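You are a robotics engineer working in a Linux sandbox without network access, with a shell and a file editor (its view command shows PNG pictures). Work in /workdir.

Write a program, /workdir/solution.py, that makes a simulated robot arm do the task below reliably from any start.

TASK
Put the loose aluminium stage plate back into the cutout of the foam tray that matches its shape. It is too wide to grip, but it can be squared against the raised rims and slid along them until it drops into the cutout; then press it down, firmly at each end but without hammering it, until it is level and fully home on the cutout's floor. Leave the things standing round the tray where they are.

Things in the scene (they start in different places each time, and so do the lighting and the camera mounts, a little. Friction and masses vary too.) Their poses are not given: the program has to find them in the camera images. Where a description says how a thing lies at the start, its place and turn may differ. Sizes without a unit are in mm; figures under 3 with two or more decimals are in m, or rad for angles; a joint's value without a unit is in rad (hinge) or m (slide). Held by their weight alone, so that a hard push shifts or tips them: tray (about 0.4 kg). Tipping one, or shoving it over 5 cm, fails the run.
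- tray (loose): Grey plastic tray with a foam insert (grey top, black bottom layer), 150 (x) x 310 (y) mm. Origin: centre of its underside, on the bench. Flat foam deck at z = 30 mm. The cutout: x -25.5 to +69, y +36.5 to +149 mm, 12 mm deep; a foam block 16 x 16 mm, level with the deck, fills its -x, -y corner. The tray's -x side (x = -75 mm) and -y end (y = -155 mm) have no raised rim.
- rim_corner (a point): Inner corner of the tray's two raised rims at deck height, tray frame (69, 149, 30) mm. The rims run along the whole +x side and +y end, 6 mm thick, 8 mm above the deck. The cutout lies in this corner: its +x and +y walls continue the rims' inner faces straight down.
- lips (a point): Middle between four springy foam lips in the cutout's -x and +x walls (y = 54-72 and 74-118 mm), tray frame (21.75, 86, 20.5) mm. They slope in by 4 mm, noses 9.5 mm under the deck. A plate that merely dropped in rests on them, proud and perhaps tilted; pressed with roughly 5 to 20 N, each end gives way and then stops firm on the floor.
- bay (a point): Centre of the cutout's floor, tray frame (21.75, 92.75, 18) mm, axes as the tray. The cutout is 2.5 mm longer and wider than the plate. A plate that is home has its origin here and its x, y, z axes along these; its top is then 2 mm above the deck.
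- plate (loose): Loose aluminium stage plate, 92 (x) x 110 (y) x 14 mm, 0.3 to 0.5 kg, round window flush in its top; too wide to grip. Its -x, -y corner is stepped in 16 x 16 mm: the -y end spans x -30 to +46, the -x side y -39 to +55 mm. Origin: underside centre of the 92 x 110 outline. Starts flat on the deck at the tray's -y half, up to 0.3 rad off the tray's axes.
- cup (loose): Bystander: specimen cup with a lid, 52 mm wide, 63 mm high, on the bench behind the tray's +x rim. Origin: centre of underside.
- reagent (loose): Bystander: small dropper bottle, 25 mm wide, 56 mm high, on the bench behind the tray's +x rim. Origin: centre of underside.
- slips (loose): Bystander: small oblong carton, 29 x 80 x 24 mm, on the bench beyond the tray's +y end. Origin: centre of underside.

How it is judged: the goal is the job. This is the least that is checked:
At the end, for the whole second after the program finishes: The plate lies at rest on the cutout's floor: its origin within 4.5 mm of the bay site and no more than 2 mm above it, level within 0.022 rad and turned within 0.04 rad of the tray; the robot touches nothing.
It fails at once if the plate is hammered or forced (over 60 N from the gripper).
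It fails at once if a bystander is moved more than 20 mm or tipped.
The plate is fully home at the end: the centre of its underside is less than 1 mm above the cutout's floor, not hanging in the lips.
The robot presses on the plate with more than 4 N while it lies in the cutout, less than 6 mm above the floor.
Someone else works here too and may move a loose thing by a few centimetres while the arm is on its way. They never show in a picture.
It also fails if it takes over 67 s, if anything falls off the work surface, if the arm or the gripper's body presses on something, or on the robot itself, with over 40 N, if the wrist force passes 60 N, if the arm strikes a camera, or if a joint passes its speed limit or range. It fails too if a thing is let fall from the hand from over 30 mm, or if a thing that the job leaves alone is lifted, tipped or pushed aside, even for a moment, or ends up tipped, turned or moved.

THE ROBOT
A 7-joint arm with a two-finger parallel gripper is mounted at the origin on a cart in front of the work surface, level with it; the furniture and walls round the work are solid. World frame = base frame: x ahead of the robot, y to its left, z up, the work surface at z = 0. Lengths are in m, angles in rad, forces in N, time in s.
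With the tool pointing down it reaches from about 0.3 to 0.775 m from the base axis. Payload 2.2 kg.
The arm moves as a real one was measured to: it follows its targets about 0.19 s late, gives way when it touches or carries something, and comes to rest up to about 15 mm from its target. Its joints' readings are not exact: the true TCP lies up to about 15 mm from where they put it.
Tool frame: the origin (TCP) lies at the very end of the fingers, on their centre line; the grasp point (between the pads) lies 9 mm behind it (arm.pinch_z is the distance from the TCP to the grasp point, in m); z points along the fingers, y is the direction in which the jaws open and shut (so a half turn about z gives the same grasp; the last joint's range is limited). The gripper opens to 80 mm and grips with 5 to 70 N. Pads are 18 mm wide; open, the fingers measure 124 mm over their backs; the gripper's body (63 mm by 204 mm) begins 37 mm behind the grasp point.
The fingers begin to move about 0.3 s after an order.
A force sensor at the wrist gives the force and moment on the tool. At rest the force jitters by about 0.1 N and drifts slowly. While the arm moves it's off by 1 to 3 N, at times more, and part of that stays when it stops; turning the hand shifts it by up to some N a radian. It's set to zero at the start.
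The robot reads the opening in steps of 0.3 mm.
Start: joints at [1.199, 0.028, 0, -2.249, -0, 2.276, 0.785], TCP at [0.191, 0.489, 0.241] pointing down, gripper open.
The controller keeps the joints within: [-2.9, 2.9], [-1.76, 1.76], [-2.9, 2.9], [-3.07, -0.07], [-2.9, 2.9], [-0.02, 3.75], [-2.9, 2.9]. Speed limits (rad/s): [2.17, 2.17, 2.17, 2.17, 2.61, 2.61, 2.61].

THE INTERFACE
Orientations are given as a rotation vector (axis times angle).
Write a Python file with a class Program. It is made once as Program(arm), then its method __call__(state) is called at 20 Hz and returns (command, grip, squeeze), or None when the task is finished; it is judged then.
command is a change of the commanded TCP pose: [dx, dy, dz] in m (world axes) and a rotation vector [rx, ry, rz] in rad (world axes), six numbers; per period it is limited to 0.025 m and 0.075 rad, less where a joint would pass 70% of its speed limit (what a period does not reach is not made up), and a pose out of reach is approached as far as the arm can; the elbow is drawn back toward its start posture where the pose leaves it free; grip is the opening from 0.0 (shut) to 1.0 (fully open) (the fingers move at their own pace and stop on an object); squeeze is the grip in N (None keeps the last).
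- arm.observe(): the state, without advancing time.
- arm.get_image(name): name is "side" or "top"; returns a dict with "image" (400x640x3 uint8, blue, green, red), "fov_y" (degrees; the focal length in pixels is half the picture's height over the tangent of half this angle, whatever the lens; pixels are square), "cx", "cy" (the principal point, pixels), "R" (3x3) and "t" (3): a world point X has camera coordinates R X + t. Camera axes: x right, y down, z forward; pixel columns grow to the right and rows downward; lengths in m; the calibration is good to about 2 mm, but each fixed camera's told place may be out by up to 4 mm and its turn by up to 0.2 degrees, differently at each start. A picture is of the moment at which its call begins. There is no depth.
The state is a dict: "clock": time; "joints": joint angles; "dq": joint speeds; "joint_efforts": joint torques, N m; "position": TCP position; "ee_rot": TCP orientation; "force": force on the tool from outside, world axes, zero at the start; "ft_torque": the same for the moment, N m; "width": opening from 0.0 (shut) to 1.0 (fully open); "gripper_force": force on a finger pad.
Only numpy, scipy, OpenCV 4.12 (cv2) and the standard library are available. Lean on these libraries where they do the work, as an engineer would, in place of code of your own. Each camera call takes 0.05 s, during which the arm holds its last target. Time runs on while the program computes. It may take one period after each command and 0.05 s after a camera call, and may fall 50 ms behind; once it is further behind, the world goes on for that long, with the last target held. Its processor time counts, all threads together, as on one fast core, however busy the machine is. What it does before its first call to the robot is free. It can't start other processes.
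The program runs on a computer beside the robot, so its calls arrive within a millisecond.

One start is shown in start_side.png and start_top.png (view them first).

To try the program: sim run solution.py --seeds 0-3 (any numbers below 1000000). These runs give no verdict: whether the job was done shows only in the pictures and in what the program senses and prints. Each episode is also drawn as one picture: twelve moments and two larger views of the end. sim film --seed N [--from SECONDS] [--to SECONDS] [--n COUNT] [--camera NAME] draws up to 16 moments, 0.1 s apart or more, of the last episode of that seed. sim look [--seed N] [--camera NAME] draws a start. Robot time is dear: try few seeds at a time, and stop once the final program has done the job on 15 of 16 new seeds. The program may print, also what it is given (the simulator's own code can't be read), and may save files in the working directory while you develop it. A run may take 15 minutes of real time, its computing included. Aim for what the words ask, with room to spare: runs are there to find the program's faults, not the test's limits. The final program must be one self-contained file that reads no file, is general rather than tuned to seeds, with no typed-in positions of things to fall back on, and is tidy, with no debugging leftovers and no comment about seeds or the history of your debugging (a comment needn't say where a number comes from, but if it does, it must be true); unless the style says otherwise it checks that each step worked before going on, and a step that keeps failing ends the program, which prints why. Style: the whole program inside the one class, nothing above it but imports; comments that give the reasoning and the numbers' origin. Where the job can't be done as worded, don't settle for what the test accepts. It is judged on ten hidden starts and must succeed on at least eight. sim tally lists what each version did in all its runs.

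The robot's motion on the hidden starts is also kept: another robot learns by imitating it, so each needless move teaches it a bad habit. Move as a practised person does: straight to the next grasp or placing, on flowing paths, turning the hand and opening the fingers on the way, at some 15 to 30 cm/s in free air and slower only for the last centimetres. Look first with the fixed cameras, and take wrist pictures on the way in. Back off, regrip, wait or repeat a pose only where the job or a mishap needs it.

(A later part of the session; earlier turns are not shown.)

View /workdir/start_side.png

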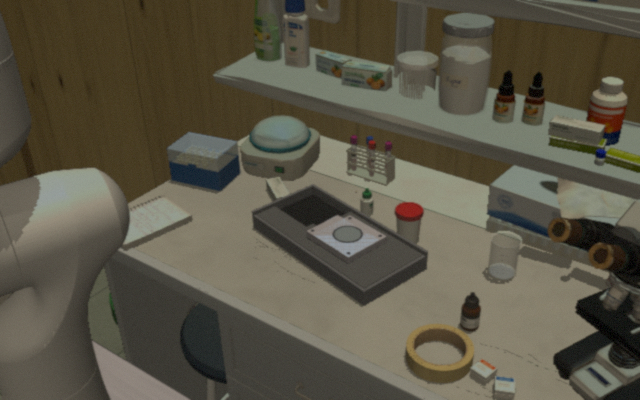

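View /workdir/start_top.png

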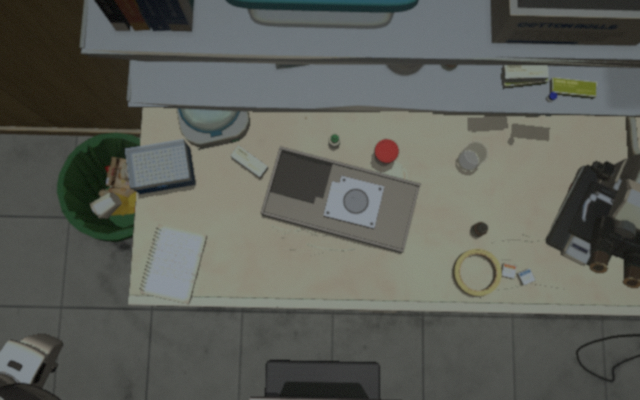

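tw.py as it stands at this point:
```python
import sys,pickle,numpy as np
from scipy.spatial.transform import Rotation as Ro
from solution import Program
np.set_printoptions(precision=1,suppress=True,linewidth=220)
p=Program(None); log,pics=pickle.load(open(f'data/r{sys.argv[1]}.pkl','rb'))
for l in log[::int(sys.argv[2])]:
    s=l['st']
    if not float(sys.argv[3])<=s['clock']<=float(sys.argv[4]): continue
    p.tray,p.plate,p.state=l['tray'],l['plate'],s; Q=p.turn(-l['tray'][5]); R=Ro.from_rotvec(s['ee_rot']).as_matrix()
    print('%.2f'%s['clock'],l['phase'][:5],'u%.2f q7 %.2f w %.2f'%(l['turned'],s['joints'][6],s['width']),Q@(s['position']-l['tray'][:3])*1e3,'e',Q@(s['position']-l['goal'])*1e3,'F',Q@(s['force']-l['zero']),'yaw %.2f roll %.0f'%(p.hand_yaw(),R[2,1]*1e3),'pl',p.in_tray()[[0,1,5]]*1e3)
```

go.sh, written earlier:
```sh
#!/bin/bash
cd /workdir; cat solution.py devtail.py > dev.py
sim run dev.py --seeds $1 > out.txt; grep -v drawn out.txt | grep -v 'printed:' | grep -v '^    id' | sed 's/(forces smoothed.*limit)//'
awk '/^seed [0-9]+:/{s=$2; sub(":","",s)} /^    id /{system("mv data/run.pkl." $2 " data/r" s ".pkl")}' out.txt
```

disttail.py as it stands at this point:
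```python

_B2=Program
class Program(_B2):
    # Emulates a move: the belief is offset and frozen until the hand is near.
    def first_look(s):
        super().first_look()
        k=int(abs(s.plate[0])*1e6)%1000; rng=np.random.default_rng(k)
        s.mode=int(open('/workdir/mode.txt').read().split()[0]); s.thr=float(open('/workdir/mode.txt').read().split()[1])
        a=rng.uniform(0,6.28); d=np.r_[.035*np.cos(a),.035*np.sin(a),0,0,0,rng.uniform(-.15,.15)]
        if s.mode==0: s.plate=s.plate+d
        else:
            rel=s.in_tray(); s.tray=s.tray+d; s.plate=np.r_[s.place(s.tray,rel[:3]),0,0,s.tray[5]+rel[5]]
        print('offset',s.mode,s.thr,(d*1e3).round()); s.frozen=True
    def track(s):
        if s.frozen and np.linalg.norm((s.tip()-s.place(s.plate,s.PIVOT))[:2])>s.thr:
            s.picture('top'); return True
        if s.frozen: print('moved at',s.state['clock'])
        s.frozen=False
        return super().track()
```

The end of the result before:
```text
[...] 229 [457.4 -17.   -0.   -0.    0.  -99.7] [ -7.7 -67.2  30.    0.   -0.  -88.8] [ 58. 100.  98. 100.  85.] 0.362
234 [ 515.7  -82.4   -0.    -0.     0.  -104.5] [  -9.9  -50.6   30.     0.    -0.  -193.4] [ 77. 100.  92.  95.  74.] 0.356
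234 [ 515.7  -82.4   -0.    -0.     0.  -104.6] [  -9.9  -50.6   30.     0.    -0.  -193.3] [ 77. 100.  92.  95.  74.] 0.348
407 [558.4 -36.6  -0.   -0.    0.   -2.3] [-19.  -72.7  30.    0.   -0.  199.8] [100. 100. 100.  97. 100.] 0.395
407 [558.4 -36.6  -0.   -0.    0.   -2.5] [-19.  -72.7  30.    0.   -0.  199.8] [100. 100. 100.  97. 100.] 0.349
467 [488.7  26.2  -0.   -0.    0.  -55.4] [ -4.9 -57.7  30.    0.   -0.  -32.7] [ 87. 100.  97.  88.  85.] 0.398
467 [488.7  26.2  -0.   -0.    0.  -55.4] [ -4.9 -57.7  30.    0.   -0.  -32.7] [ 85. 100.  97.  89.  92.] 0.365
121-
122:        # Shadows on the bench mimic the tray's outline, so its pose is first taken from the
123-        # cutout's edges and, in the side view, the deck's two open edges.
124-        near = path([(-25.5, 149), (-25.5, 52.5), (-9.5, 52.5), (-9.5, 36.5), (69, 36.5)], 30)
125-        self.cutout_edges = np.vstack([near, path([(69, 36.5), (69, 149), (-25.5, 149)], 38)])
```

```bash
cd /workdir && ./go.sh 401,442,402 | grep -v 'search at' | cut -c1-300; python3 tw.py 401 4 3.7 6.5; sed -i "s/def track(s):/def track(s,c='top'):/; s/super().track()/super().track(c)/; s/s.picture('top'); return/s.picture(c); return/" disttail.py; echo 1 0.15 > mode.txt; ./god.sh 418 | grep -v 'search at'| cut -c1-300
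```

```text
seed 401: ran (23.72 s, 0.12 s of it while the program computed)
  peaks : {'wrist_N': 27.6, 'joint_speed': 0.61}
    The plate is home.
    VERDICT [ 0.3 -1.7  0.2 -2.2  2.5  2.4] 0.96 t 20.3 sidetray [ 0.1 -0.1  0.9]
    tray0 [534.5 -61.8 174.9] plate shift [ 0.  -0.1 -0.5] moved [ 1.2  1.6 -2. ] end [22.1 91.1  2.4] tiperr [-5.1  6.8 -3.7] 0.0 maxtrim [3.2 5.9 2.1] depth [13.8 14.1] final [0.] q4 -2.51
seed 442: ran (23.42 s, 0.12 s of it while the program computed)
  peaks : {'wrist_N': 29.12, 'joint_speed': 0.64}
    The plate is home.
    VERDICT [ 0.2  0.7  0.   4.9 -1.6  1.7] 0.98 t 20.1 sidetray [-0.6 -0.7  2.5]
    tray0 [ 436.5  -43.4 -107.6] plate shift [-0.  -0.  -3.5] moved [ 0.1 -0.1 -0.8] end [21.9 93.4  1.7] tiperr [-3.3  4.7 -2.2] 0.0 maxtrim [1.5 1.5 2.1] depth [12.6 12.5] final [0.] q4 -2.79
seed 402: ran (23.98 s, 0.33 s of it while the program computed)
  peaks : {'wrist_N': 28.03, 'joint_speed': 0.62}
    The plate is home.
    VERDICT [ 0.1  0.7 -0.2 -3.9  1.1 -2.8] 0.99 t 20.5 sidetray [-0.4  0.2  2.2]
    tray0 [ 481.2  -77.5 -125.2] plate shift [-0.   0.2  3.7] moved [ 0.3  0.3 -4.5] end [21.8 93.4 -2.8] tiperr [-8.2  8.4 -2.9] 0.0 maxtrim [2.4 4.6 1.9] depth [13.  13.1] final [0.] q4 -2.66
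3 run
3.88 land u1.00 q7 -2.14 w 0.68 [   9.1 -106.9   63.7] e [-8.2  3.6  9.4] F [-0.3  0.2  0.3] yaw 2.41 roll 108 pl [   8.6  -44.7 3107.8]
4.17 land u1.00 q7 -2.14 w 0.68 [  13.4 -103.1   54.6] e [-3.7  7.6  8.7] F [0.2 0.3 0.2] yaw 2.42 roll 112 pl [   8.6  -44.8 3107. ]
4.47 land u1.00 q7 -2.14 w 0.68 [  12.7 -108.    46.4] e [-4.3  2.6  8.9] F [0.1 0.6 0.4] yaw 2.41 roll 114 pl [   8.6  -44.7 3108. ]
4.72 twist u0.04 q7 -2.15 w 0.68 [  14.  -108.6   44.2] e [ 6.8  2.1 -0.2] F [-2.7  2.   7.4] yaw 2.41 roll 120 pl [   9.   -44.8 3107.7]
4.92 twist u0.10 q7 -2.15 w 0.68 [  13.7 -110.7   43.7] e [22.5  3.9 -0.7] F [ 0.4  4.2 11.2] yaw 2.40 roll 127 pl [   8.7  -47.  3107.7]
5.12 twist u0.15 q7 -2.11 w 0.68 [   6.  -116.5   43.5] e [31.9  0.1 -0.9] F [2.6 2.5 9. ] yaw 2.33 roll 137 pl [   2.1  -54.3 3107.7]
5.33 twist u0.21 q7 -2.03 w 0.68 [ -10.4 -120.1   43.3] e [21.7 -6.3 -1.1] F [2.  1.1 8.7] yaw 2.20 roll 146 pl [ -12.6  -61.  3107.7]
5.53 twist u0.27 q7 -1.88 w 0.68 [ -22.  -116.7   43.3] e [15.2 -7.  -1.1] F [ 1.7 -0.6  7.5] yaw 2.03 roll 151 pl [ -19.5  -60.1 3033.8]
5.72 twist u0.32 q7 -1.70 w 0.68 [ -28.9 -111.4   43.3] e [18.8 -7.  -1.1] F [2.5 0.7 8.2] yaw 1.84 roll 154 pl [ -16.8  -56.6 2839.4]
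5.92 twist u0.38 q7 -1.49 w 0.68 [ -40.5 -106.3   43.5] e [ 17.5 -10.2  -0.9] F [2.4 1.  8.8] yaw 1.61 roll 154 pl [ -17.9  -55.9 2612.6]
6.12 twist u0.44 q7 -1.24 w 0.68 [-52.1 -98.4  43.6] e [ 13.8 -13.3  -0.8] F [1.8 0.2 8.5] yaw 1.36 roll 152 pl [ -19.4  -55.5 2362.3]
6.33 twist u0.49 q7 -0.96 w 0.68 [-61.1 -87.1  43.8] e [  9.6 -14.9  -0.6] F [ 1.3 -0.7  9. ] yaw 1.10 roll 146 pl [ -20.   -54.5 2098.4]
seed 418: ran (23.63 s, 0.08 s of it while the program computed)
  peaks : {'wrist_N': 27.62, 'joint_speed': 0.6}
    offset 1 0.15 [-33.  12.   0.   0.   0.  21.]
    moved at 2.7333
    The plate is home.
    VERDICT [ 0.3  0.5 -0.3  0.9 -0.6 -0.3] 0.98 t 20.2 sidetray [-0.9 -0.7  2. ]
    tray0 [495.9 -41.2 -83.4] plate shift [ 31.8 -12.  -24.8] moved [ 33.  -12.3 -20.6] end [22.  93.3 -0.3] tiperr [-3.4  9.2 -3.1] 0.0 maxtrim [1.4 3.9 2. ] depth [13.1 13.1] final [0.] q4 -2.54
1 run
```

```bash
cd /workdir && python3 -m pyflakes solution.py; awk 'length>104{print FNR": "length}' solution.py; grep -n -i -E "seed|debug|todo|open\(" solution.py; sed -n 38,72p solution.py; sed -n '/def poised_yaw/,/def press_home/p' solution.py; md5sum solution.py; sim run solution.py --seeds 500-503 | grep -v printed: | sed 's/(forces smoothed.*limit)//'
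```

```text
    HEEL = np.array([-0.008, -0.007, 0.0])
    PADS = np.array([-0.003, 0.0, -0.010])

    # Twisting: two stiff fingertips never bear evenly on the top, so the hand is rolled. One
    # finger holds the top at HOLD; the other hangs 7 mm lower and pushes that end of the plate,
    # which keeps away from the rim. At the yaw POISE from the plate's it comes down 15 mm clear,
    # as the TCP's error is not yet measured; the hand then turns by PLAY before it bears.
    # The figures are for a clockwise twist (sense 1); sense -1 is its mirror image, except that
    # the stepped end is shorter.
    HOLD = {1: np.array([-0.029, 0.042, THICK]), -1: np.array([-0.019, -0.042, THICK])}
    SPREAD, ROLL, POISE, PLAY = 0.054, -0.125, 0.70 - np.pi / 2, 0.3

    DRAG_N = 5.5         # about twice the drag on the plate, so that the fingertips keep their hold
    TWIST_N = 8.0        # more, as one fingertip must also hold against the other's push
    PRESS_N = 27.0       # past the 20 N of the stiffest lips, under half the 60 N limit
    TOUCH_SPEED = 0.028  # for the last millimetres before a touch
    LAG = 0.22           # how late the arm follows a steady move, as measured
    ATTEMPTS = 3

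    class Setback(Exception):
        """A step did not work; the text says why."""

    def __init__(self, arm):
        self.arm = arm
        self.side_link = np.eye(4)  # top camera's world -> side camera's world
        # The true TCP less the reported one. It starts from this arm's mean error over the
        # bench, as measured, and is measured anew by the pads or the twist, and the first touch.
        self.tip_error = np.array([-0.003, 0.006, -0.003])
        self.pad_votes, self.sight = 0.0, np.array([0, 0, 1.0])
        self.last_twist, self.touched = None, False
        self.grip, self.twist_yaw, self.sense = 0.0, None, 1
        self.build_models()
        self.steps = self.job()

    def __call__(self, state):
    def poised_yaw(self):
        return self.tray[5] + self.in_tray()[5] + self.sense * self.POISE

    def twist(self):
        """Turns the plate about its centre until it lies along the tray."""
        # The corners sweep a circle of 72 mm, so the centre is drawn 90 mm from the rim.
        clear = self.place(self.tray, [-0.021, min(self.in_tray()[1], -0.055), self.DECK])
        centre, tip, yaw = self.plate[:3].copy(), self.tip(), self.hand_yaw() - self.sense * self.PLAY
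        self.swing(yaw - self.in_tray()[5], 2.2)
        for tick in range(140):
            # Once the low finger bears, the plate goes with the hand.
            spin = self.sense * min(self.sense * (self.hand_yaw() - yaw), 0)
            self.plate[:2] = (self.tip() + self.turn(spin) @ (self.plate[:3] - tip))[:2]
            self.plate[5] += spin
            tip, yaw = self.tip(), yaw + spin
            # The hand hides the plate, but a clockwise twist ends in the side camera's sight.
            if self.sense > 0 and self.turned > 0.75 and tick % 3 == 0:
                self.track("side")
            if self.turned < 0.92:
                self.twist_yaw = yaw - self.in_tray()[5]
            elif self.turned == 1 and self.sense * (yaw - self.twist_yaw) < 0.08:
                return
            # The hand circles the plate's centre. Its goal is ahead by the arm's lag, and by
            # 0.4 of that again for the lag of the loop below.
            centre += self.limit(clear - centre, 0.06 * self.PERIOD)
            ahead = self.posture_so_far(self.goal)[1] + self.bearing(self.goal) - self.hand_yaw()
            radius = self.turn(1.4 * ahead) @ (self.state["position"] - self.plate[:3])
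            yield self.servo(10 * (centre + radius - self.goal) * [1, 1, 0], load=self.TWIST_N)
        raise self.Setback("the hand did not finish the twist")

    def turn_round(self):
        """Turns a plate that lies the wrong way, so that its step will match the foam block."""
        self.grip, self.sense = self.SPREAD / 0.08, 1 if self.in_tray()[5] > 0 else -1
        self.swing(self.poised_yaw(), 2.6)
        yield from self.land(self.HOLD[self.sense], 0.014, watch=True)
        before, start = self.plate.copy(), self.tip() - self.tip_error
        yield from self.twist()
        self.last_twist = before, start, self.tip() - self.tip_error
        yield from self.release()
        # Straight up first, for the low finger to clear the plate's top.
        yield from self.glide(self.goal + [0, 0, 0.025], within=0.012)
        self.shut_and_lean()

    def bring_to_cutout(self):
        if abs(self.in_tray()[5]) > self.MAX_SKEW:
            yield from self.turn_round()
        # A plate with its nose toward the rim is turned back best from further behind, one with
        # its nose away from it from further to the side.
        skew = np.clip(self.in_tray()[5], -0.3, 0.3)
        yield from self.land(self.PIVOT + skew * np.array([-0.015, 0.022, 0]), 0.014, watch=True)
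        if not self.touched:
            # The first touch gives the rest of the TCP's error, along the side camera's line of sight.
            miss = self.DECK + self.THICK - self.tip()[2]
            self.tip_error = self.tip_error + self.sight * miss / self.sight[2]
            self.touched = True
        if abs(self.in_tray()[5]) > self.MAX_SKEW:
            raise self.Setback("the plate does not lie along the tray")
        yield from self.slide()
        yield from self.release()

    def press_home(self):
6d4433d755de235634429515693ee7b4  solution.py
seed 500: ran (15.23 s, 0.13 s of it while the program computed)
  peaks : {'wrist_N': 27.96, 'joint_speed': 0.41}
    The plate is home.
seed 501: ran (14.93 s, 0.13 s of it while the program computed)
  peaks : {'wrist_N': 27.97, 'joint_speed': 0.34}
    The plate is home.
seed 502: ran (15.72 s, 0.12 s of it while the program computed)
  peaks : {'wrist_N': 28.18, 'joint_speed': 0.38}
    The plate is home.
seed 503: ran (15.01 s, 0.11 s of it while the program computed)
  peaks : {'wrist_N': 27.52, 'joint_speed': 0.37}
    The plate is home.
seed 500 drawn, picture: /workdir/pics/film_107_500.png
seed 501 drawn, picture: /workdir/pics/film_107_501.png
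seed 502 drawn, picture: /workdir/pics/film_107_502.png
seed 503 drawn, picture: /workdir/pics/film_107_503.png
4 run
```

```bash
cd /workdir && sim run solution.py --seeds 504-507 | grep -v -E 'printed:|drawn' | sed 's/(forces smoothed.*limit)//'
```

```text
seed 504: ran (14.53 s, 0.13 s of it while the program computed)
  peaks : {'wrist_N': 28.77, 'joint_speed': 0.42}
    The plate is home.
seed 505: ran (15.23 s, 0.13 s of it while the program computed)
  peaks : {'wrist_N': 27.66, 'joint_speed': 0.29}
    The plate is home.
seed 506: ran (15.38 s, 0.13 s of it while the program computed)
  peaks : {'wrist_N': 27.18, 'joint_speed': 0.32}
    The plate is home.
seed 507: ran (15.67 s, 0.12 s of it while the program computed)
  peaks : {'wrist_N': 29.2, 'joint_speed': 0.45}
    The plate is home.
4 run
```

```bash
cd /workdir && sim run solution.py --seeds 508-511 | grep -v -E 'printed:|drawn' | sed 's/(forces smoothed.*limit)//'
```

```text
seed 508: ran (14.97 s, 0.12 s of it while the program computed)
  peaks : {'wrist_N': 27.64, 'joint_speed': 0.41}
    The plate is home.
seed 509: ran (15.45 s, 0.1 s of it while the program computed)
  peaks : {'wrist_N': 29.69, 'joint_speed': 0.37}
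    The plate is home.
seed 510: ran (20.41 s, 0.21 s of it while the program computed)
  peaks : {'wrist_N': 29.17, 'joint_speed': 0.45}
    Setback: the fingertips slipped on the plate
    The plate is home.
seed 511: ran (15.27 s, 0.12 s of it while the program computed)
  peaks : {'wrist_N': 27.87, 'joint_speed': 0.38}
    The plate is home.
4 run
```

```bash
cd /workdir && sim run solution.py --seeds 512-515 | grep -v -E 'printed:|drawn' | sed 's/(forces smoothed.*limit)//'; ls pics/*_5[01]*.png; sim film --seed 510 --from 3 --to 9 --n 16 --camera top
```

```text
seed 512: ran (15.71 s, 0.26 s of it while the program computed)
  peaks : {'wrist_N': 27.16, 'joint_speed': 0.39}
    The plate is home.
seed 513: ran (15.57 s, 0.12 s of it while the program computed)
  peaks : {'wrist_N': 27.87, 'joint_speed': 0.42}
    The plate is home.
seed 514: ran (15.15 s, 0.15 s of it while the program computed)
  peaks : {'wrist_N': 27.52, 'joint_speed': 0.36}
    The plate is home.
seed 515: ran (14.87 s, 0.12 s of it while the program computed)
  peaks : {'wrist_N': 28.08, 'joint_speed': 0.36}
    The plate is home.
4 run
pics/film_107_500.png
pics/film_107_501.png
pics/film_107_502.png
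pics/film_107_503.png
pics/film_111_504.png
pics/film_111_505.png
pics/film_111_506.png
pics/film_111_507.png
pics/film_115_508.png
pics/film_115_509.png
pics/film_115_510.png
pics/film_115_511.png
pics/film_119_512.png
pics/film_119_513.png
pics/film_119_514.png
pics/film_119_515.png
picture: /workdir/pics/part_0_510.png
```

```bash
cd /workdir && python3 - <<'E'
import cv2,glob,numpy as np
T=[]
for f in sorted(glob.glob('pics/film_*_5[01]?.png'),key=lambda f:f[-7:]):
    im=cv2.imread(f)[675+150:675+330,600+150:600+430]; im=cv2.resize(im,None,fx=1.8,fy=1.8,interpolation=cv2.INTER_CUBIC); cv2.putText(im,f[-7:-4],(3,20),0,.7,(0,255,255),2); T.append(im)
cv2.imwrite('z1.png',np.vstack([np.hstack(T[k:k+4]) for k in range(0,16,4)]))
E
sim tally | tail -5; ./go.sh 510 | cut -c1-300; python3 show.py 510 2 3.5 8 | cut -c1-150
```

View /workdir/z1.png

View /workdir/z.png

```text
version 25, dev.py: 1 runs, on seeds 303; peak wrist force 7 N, highest fall 0 mm, largest shift of a thing to be left alone 0 mm
version 26, dev.py: 1 runs, on seeds 303; peak wrist force 28 N, highest fall 0 mm, largest shift of a thing to be left alone 0 mm
version 27, dev.py: 3 runs, on seeds 401-402,442; peak wrist force 29 N, highest fall 0 mm, largest shift of a thing to be left alone 0 mm
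version 28, dev.py: 1 runs, on seeds 418; peak wrist force 28 N, highest fall 0 mm, largest shift of a thing to be left alone 0 mm
version 29, solution.py as it stands: 16 runs, on seeds 500-515; peak wrist force 30 N, highest fall 0 mm, largest shift of a thing to be left alone 0 mm
seed 510: ran (22.14 s, 0.19 s of it while the program computed)
  peaks : {'wrist_N': 32.4, 'joint_speed': 0.45}
    search at 3.04 plate
    Setback: the fingertips slipped on the plate
    search at 9.39 plate
    The plate is home.
    VERDICT [  0.7   0.9   0.2   7.1 -20.3  -2. ] 0.87 t 18.9 sidetray [-0.1 -1.6  1.1]
    tray0 [428.9 -11.6 -46.6] plate shift [0.2 0.2 0.4] moved [ 0.6  0.2 -6.6] end [22.5 93.7 -2. ] tiperr [16.5 -1.2 -2.6] 0.72 maxtrim [3.  2.8 5.2] depth [13.1 13. ] final [0.] q4 -2.77
1 run
3.59 land tcp [ -42.8 -109.2   52.3] 91 e [-5.6  1.3  9.3] F [-0.4  0.2 -0.4] pl [-18.7 -84.4  30.    0.   -0.  233. ] tr [ 0.1  0.3 -0.9]
3.74 slide tcp [ -41.5 -107.2   47.9] 91 e [-0.3 -0.6  0. ] F [-1.5 -0.1  3.6] pl [-18.6 -84.5  30.    0.   -0.  232.2] tr [ 0.1  0.3 -1. ]
3.89 slide tcp [ -38.9 -107.7   47.7] 99 e [-0.2 -6.8 -0.1] F [-1.9  0.3  7.9] pl [-16.3 -84.5  29.8   0.    0.  247.1] tr [ 0.   0.3 -0.9]
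4.04 slide tcp [ -36.9 -106.7   47.9] 102 e [ -1.6 -13.3   0.1] F [-0.7 -0.5  3.8] pl [-14.2 -83.3  30.    0.    0.  250.2] tr [ 0.   0.3 -1.3]
4.19 slide tcp [ -34.7 -102.    47.8] 103 e [ -2.9 -16.1  -0. ] F [-0.4 -0.8  6.1] pl [-11.7 -79.7  29.8   0.    0.  224.8] tr [ 0.1  0.3 -1.4]
4.34 slide tcp [-31.3 -93.1  47.9] 106 e [ -3.6 -14.4   0. ] F [ 0.5 -0.8  4.5] pl [ -7.9 -73.6  29.9   0.    0.  157.2] tr [ 0.1  0.2 -1.3]
4.49 slide tcp [-27.6 -82.9  47.8] 109 e [ -5.7 -10.1  -0. ] F [-0.6 -1.1  6.3] pl [ -3.9 -68.1  29.8   0.    0.   58.4] tr [ 0.   0.3 -1.2]
4.64 slide tcp [-23.5 -77.6  47.9] 111 e [-9.1 -6.8  0.1] F [-1.4  0.2  4.8] pl [ -0.3 -66.7  29.9   0.    0.  -14.4] tr [ 0.   0.3 -1.3]
4.79 slide tcp [-17.7 -75.6  48. ] 112 e [-9.3 -2.6  0.1] F [-1.5  0.7  5.9] pl [  5.  -66.1  29.9   0.    0.  -41.8] tr [ 0.   0.3 -1. ]
4.94 slide tcp [-10.9 -76.8  48.1] 110 e [-6.1 -0.7  0.2] F [-1.2  1.2  4.9] pl [ 11.6 -67.3  30.    0.    0.  -40.4] tr [ 0.   0.3 -0.4]
5.09 slide tcp [ -6.2 -79.4  48. ] 106 e [-3.4 -4.8  0.1] F [-1.2  0.8  6.3] pl [ 16.7 -68.1  30.    0.    0.  -15.5] tr [-0.1  0.3 -1. ]
5.24 slide tcp [ -4.  -78.5  48. ] 105 e [ -2.3 -10.9   0.2] F [-0.1 -1.   5. ] pl [ 19.3 -66.5  30.    0.    0.   -1.7] tr [ 0.1  0.3 -1. ]
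5.39 slide tcp [ -3.  -72.7  47.9] 105 e [ -1.9 -15.    0.1] F [-2.5 -1.7  7.5] pl [ 20.3 -62.4  30.    0.   -0.  -46.7] tr [ 0.1  0.3 -0.5]
5.54 slide tcp [ -2.2 -66.4  47.8] 105 e [ -1.6 -19.1  -0. ] F [-2.2 -2.6  9.5] pl [ 20.6 -57.5  29.9   0.   -0.  -42.5] tr [ 0.1  0.4 -0.3]
5.69 slide tcp [ -1.3 -58.2  47.8] 104 e [ -1.  -21.4  -0. ] F [-2.1 -2.   7.4] pl [ 21.4 -48.4  29.9   0.   -0.  -27.7] tr [ 0.   0.4 -0.1]
5.84 slide tcp [ -0.7 -46.9  47.8] 103 e [ -0.5 -20.6  -0.1] F [-2.  -1.7  7. ] pl [ 22.1 -37.   29.9   0.   -0.  -14.4] tr [ 0.   0.5 -0. ]
5.99 slide tcp [  0.1 -35.3  47.8] 105 e [  0.4 -19.5  -0.1] F [-1.6 -1.7  7.2] pl [ 23.  -24.8  29.9   0.   -0.    2.9] tr [-0.   0.3  0.6]
6.14 slide tcp [  0.6 -25.3  47.8] 107 e [  0.9 -20.   -0.1] F [-1.9 -1.9  6.1] pl [ 23.4 -13.6  29.9   0.   -0.    9.3] tr [-0.   0.4  1.1]
6.29 slide tcp [  0.5 -15.5  47.7] 108 e [  0.8 -20.7  -0.1] F [-1.6 -1.9  5.5] pl [23.3 -3.6 29.9  0.  -0.   7.1] tr [0.2 0.3 0.3]
6.44 slide tcp [ 0.2 -5.  47.7] 109 e [  0.4 -20.7  -0.2] F [-1.8 -2.   5.9] pl [22.9  6.6 29.9  0.  -0.  -0.6] tr [0.2 0.3 0.4]
6.59 slide tcp [ 0.   6.2 47.7] 111 e [  0.2 -19.9  -0.2] F [-1.8 -1.4  5.2] pl [22.7 17.6 29.9  0.  -0.  -4.3] tr [0.2 0.3 0.6]
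6.74 slide tcp [-0.4 17.1 47.7] 111 e [ -0.3 -19.6  -0.2] F [-0.8 -1.   4.8] pl [ 22.3  28.   29.9   0.   -0.  -11.7] tr [0.2 0.3 0.7]
6.89 slide tcp [-1.1 27.4 47.6] 112 e [ -0.9 -19.8  -0.2] F [-0.6 -1.   5.1] pl [ 21.8  37.7  29.9   0.   -0.  -21.4] tr [0.1 0.3 0.9]
7.04 slide tcp [-1.9 37.4 47.6] 113 e [ -1.8 -20.3  -0.2] F [ 0.1 -1.1  4.9] pl [ 21.1  46.7  29.9   0.    0.  -35.7] tr [0.1 0.3 0.4]
7.19 slide tcp [-2.5 47.8 47.9] 114 e [ -2.4 -19.9   0.1] F [ 0.6 -0.3  1.7] pl [ 20.4  56.6  30.    0.    0.  -47.6] tr [-0.1  0.3  1.5]
7.34 slide tcp [-3.8 60.  47.8] 116 e [ -3.5 -16.6  -0.1] F [0.  0.7 0.4] pl [ 20.1  59.2  30.    0.    0.  -17.4] tr [-0.1  0.2  1.4]
7.49 glide tcp [-4.6 69.9 46.1] 116 e [ -3.9 -12.9 -13.5] F [-1.2 -0.2  5. ] pl [21.4 59.5 29.5  0.   0.  -0. ] tr [-0.1  0.3  3.2]
7.59 glide tcp [-3.6 73.4 46.5] 119 e [ -2.9 -10.3 -27.8] F [0.1 0.5 0.7] pl [21.4 59.5 29.5  0.   0.  -0. ] tr [-0.1  0.3  3.2]
7.69 glide tcp [-1.1 76.7 49.6] 124 e [  0.2  -6.  -42.7] F [ 0.5  0.2 -0.5] pl [21.4 59.5 29.5  0.   0.  -0. ] tr [-0.1  0.3  3.2]
7.79 glide tcp [ 1.  79.5 57.4] 123 e [  5.3  -8.1 -50. ] F [-0.4  0.6 -0.4] pl [21.4 59.5 29.5  0.   0.  -0. ] tr [-0.1  0.3  3.2]
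7.89 glide tcp [ 3.3 81.6 71.5] 121 e [ 13.3 -16.5 -47.9] F [ 0.8  0.5 -0.4] pl [21.4 59.5 29.5  0.   0.  -0. ] tr [-0.1  0.3  3.2]
7.99 glide tcp [ 3.3 86.5 88.7] 121 e [ 21.4 -27.7 -39.3] F [ 1.5 -0.8  0.8] pl [21.4 59.5 29.5  0.   0.  -0. ] tr [-0.1  0.3  3.2]
```

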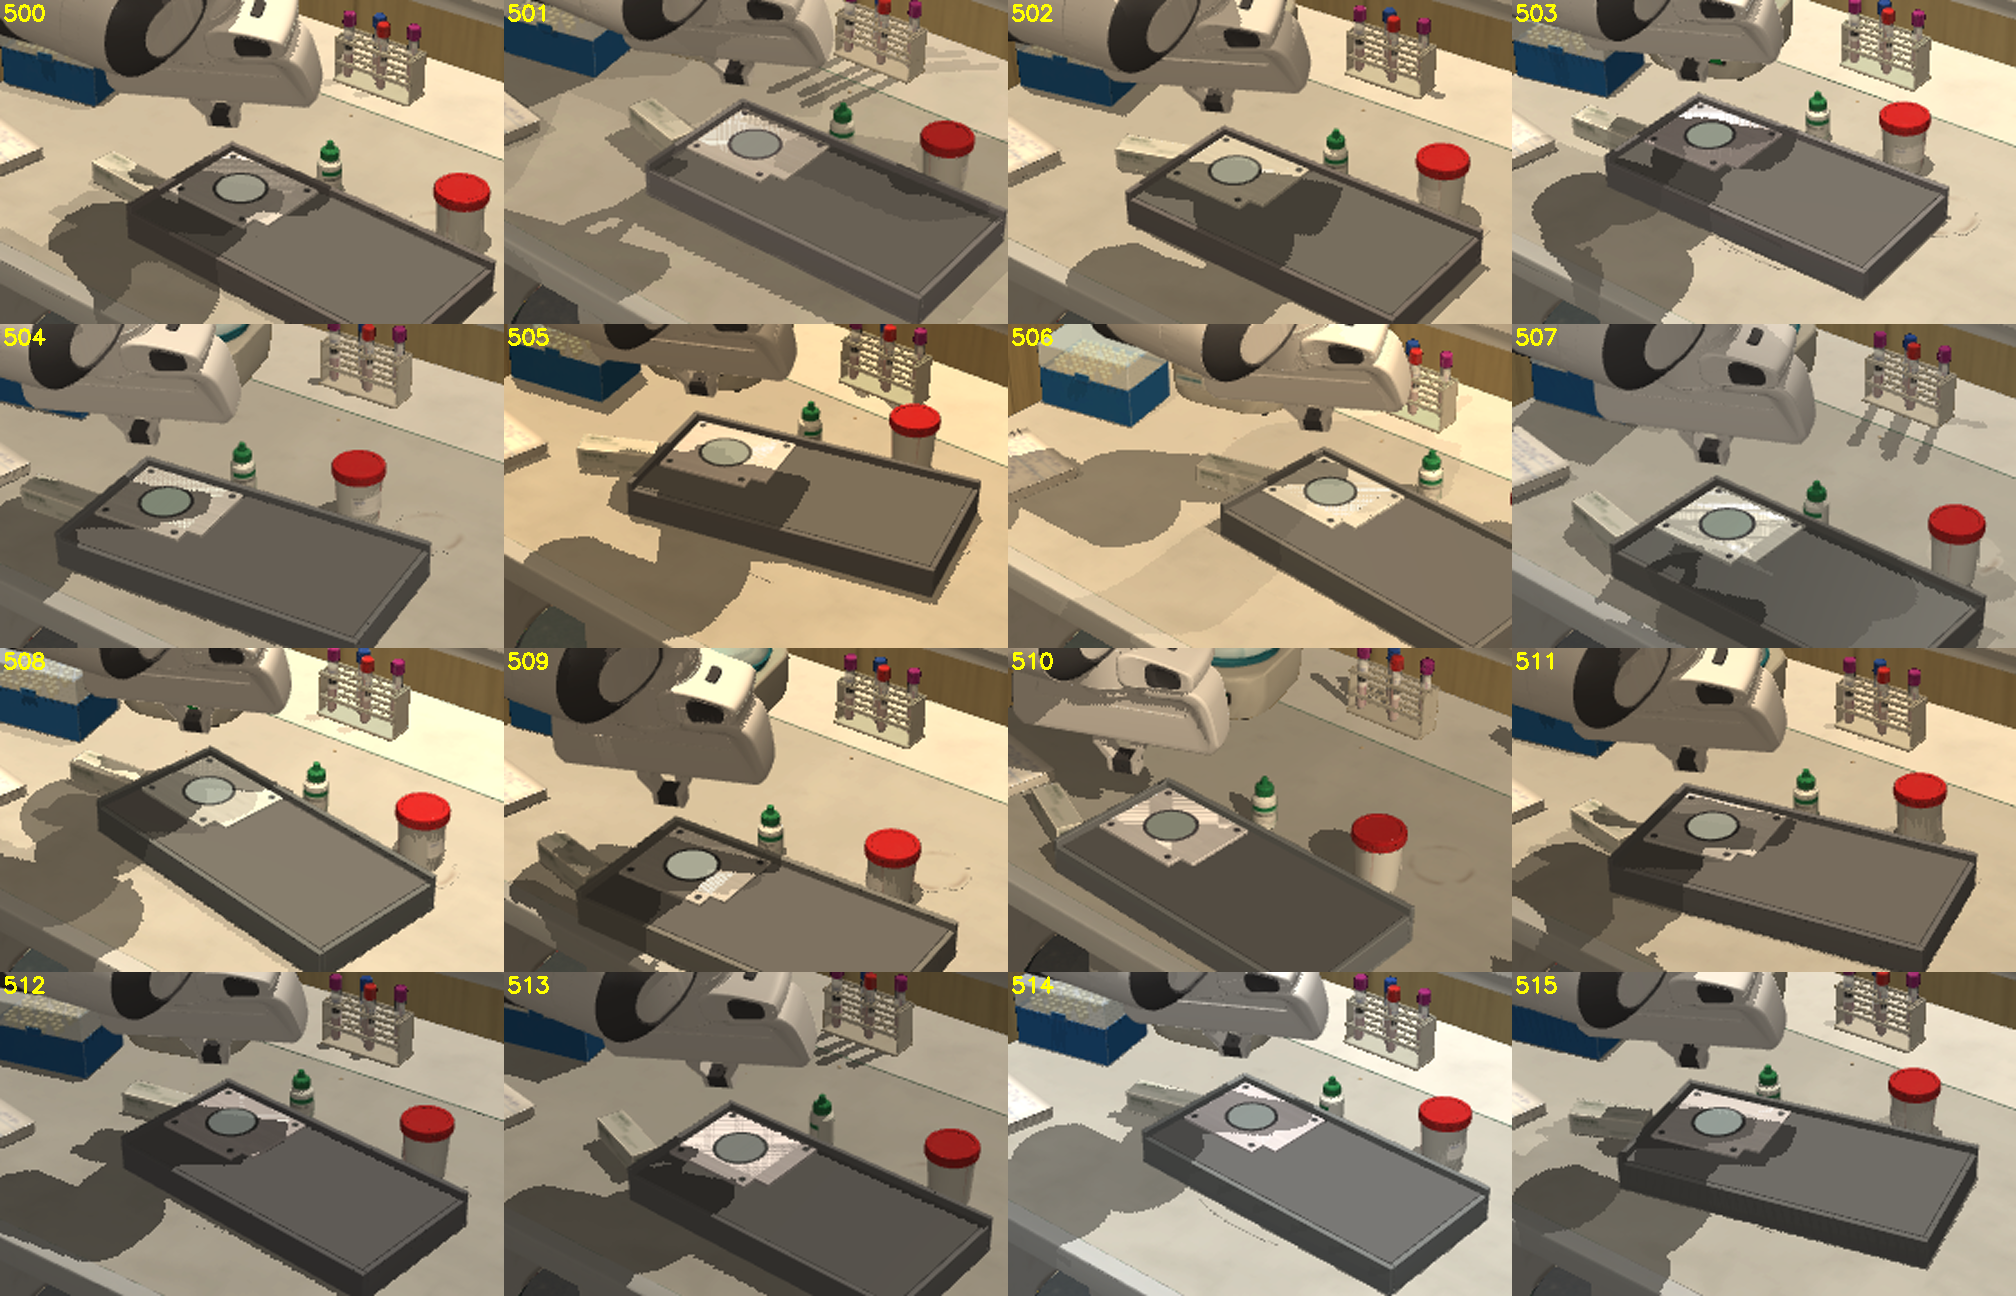

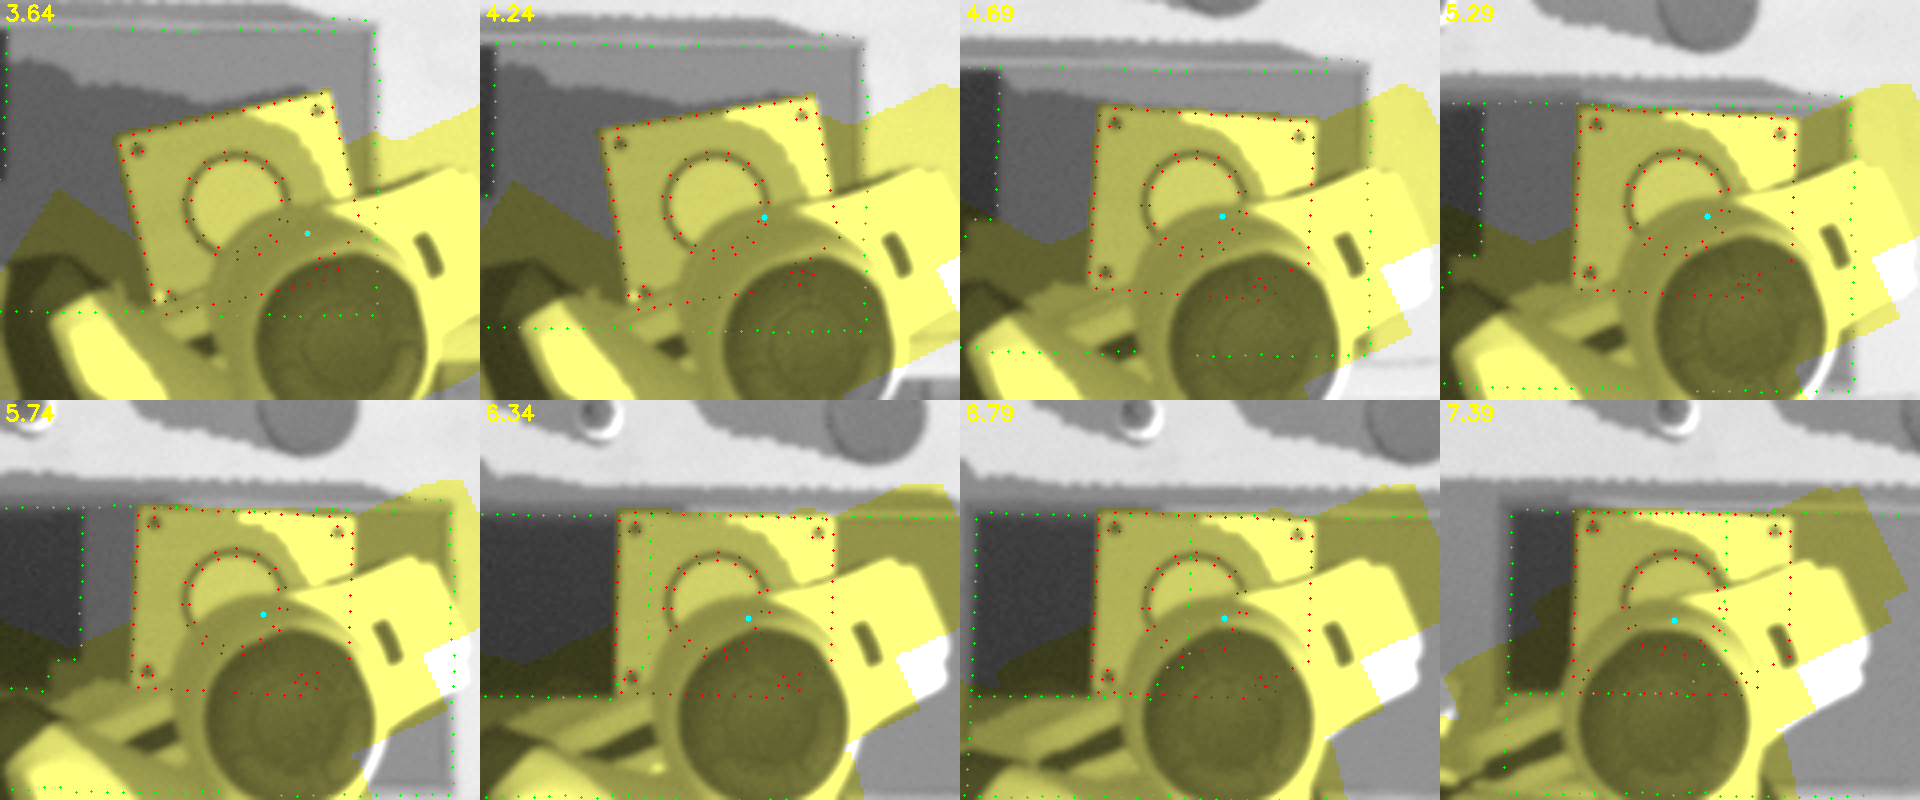

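```bash
cd /workdir && md5sum solution.py && sim tally | tail -3
```

```text
6d4433d755de235634429515693ee7b4  solution.py
version 27, dev.py: 4 runs, on seeds 401-402,442,510; peak wrist force 32 N, highest fall 0 mm, largest shift of a thing to be left alone 0 mm
version 28, dev.py: 1 runs, on seeds 418; peak wrist force 28 N, highest fall 0 mm, largest shift of a thing to be left alone 0 mm
version 29, solution.py as it stands: 16 runs, on seeds 500-515; peak wrist force 30 N, highest fall 0 mm, largest shift of a thing to be left alone 0 mm
```

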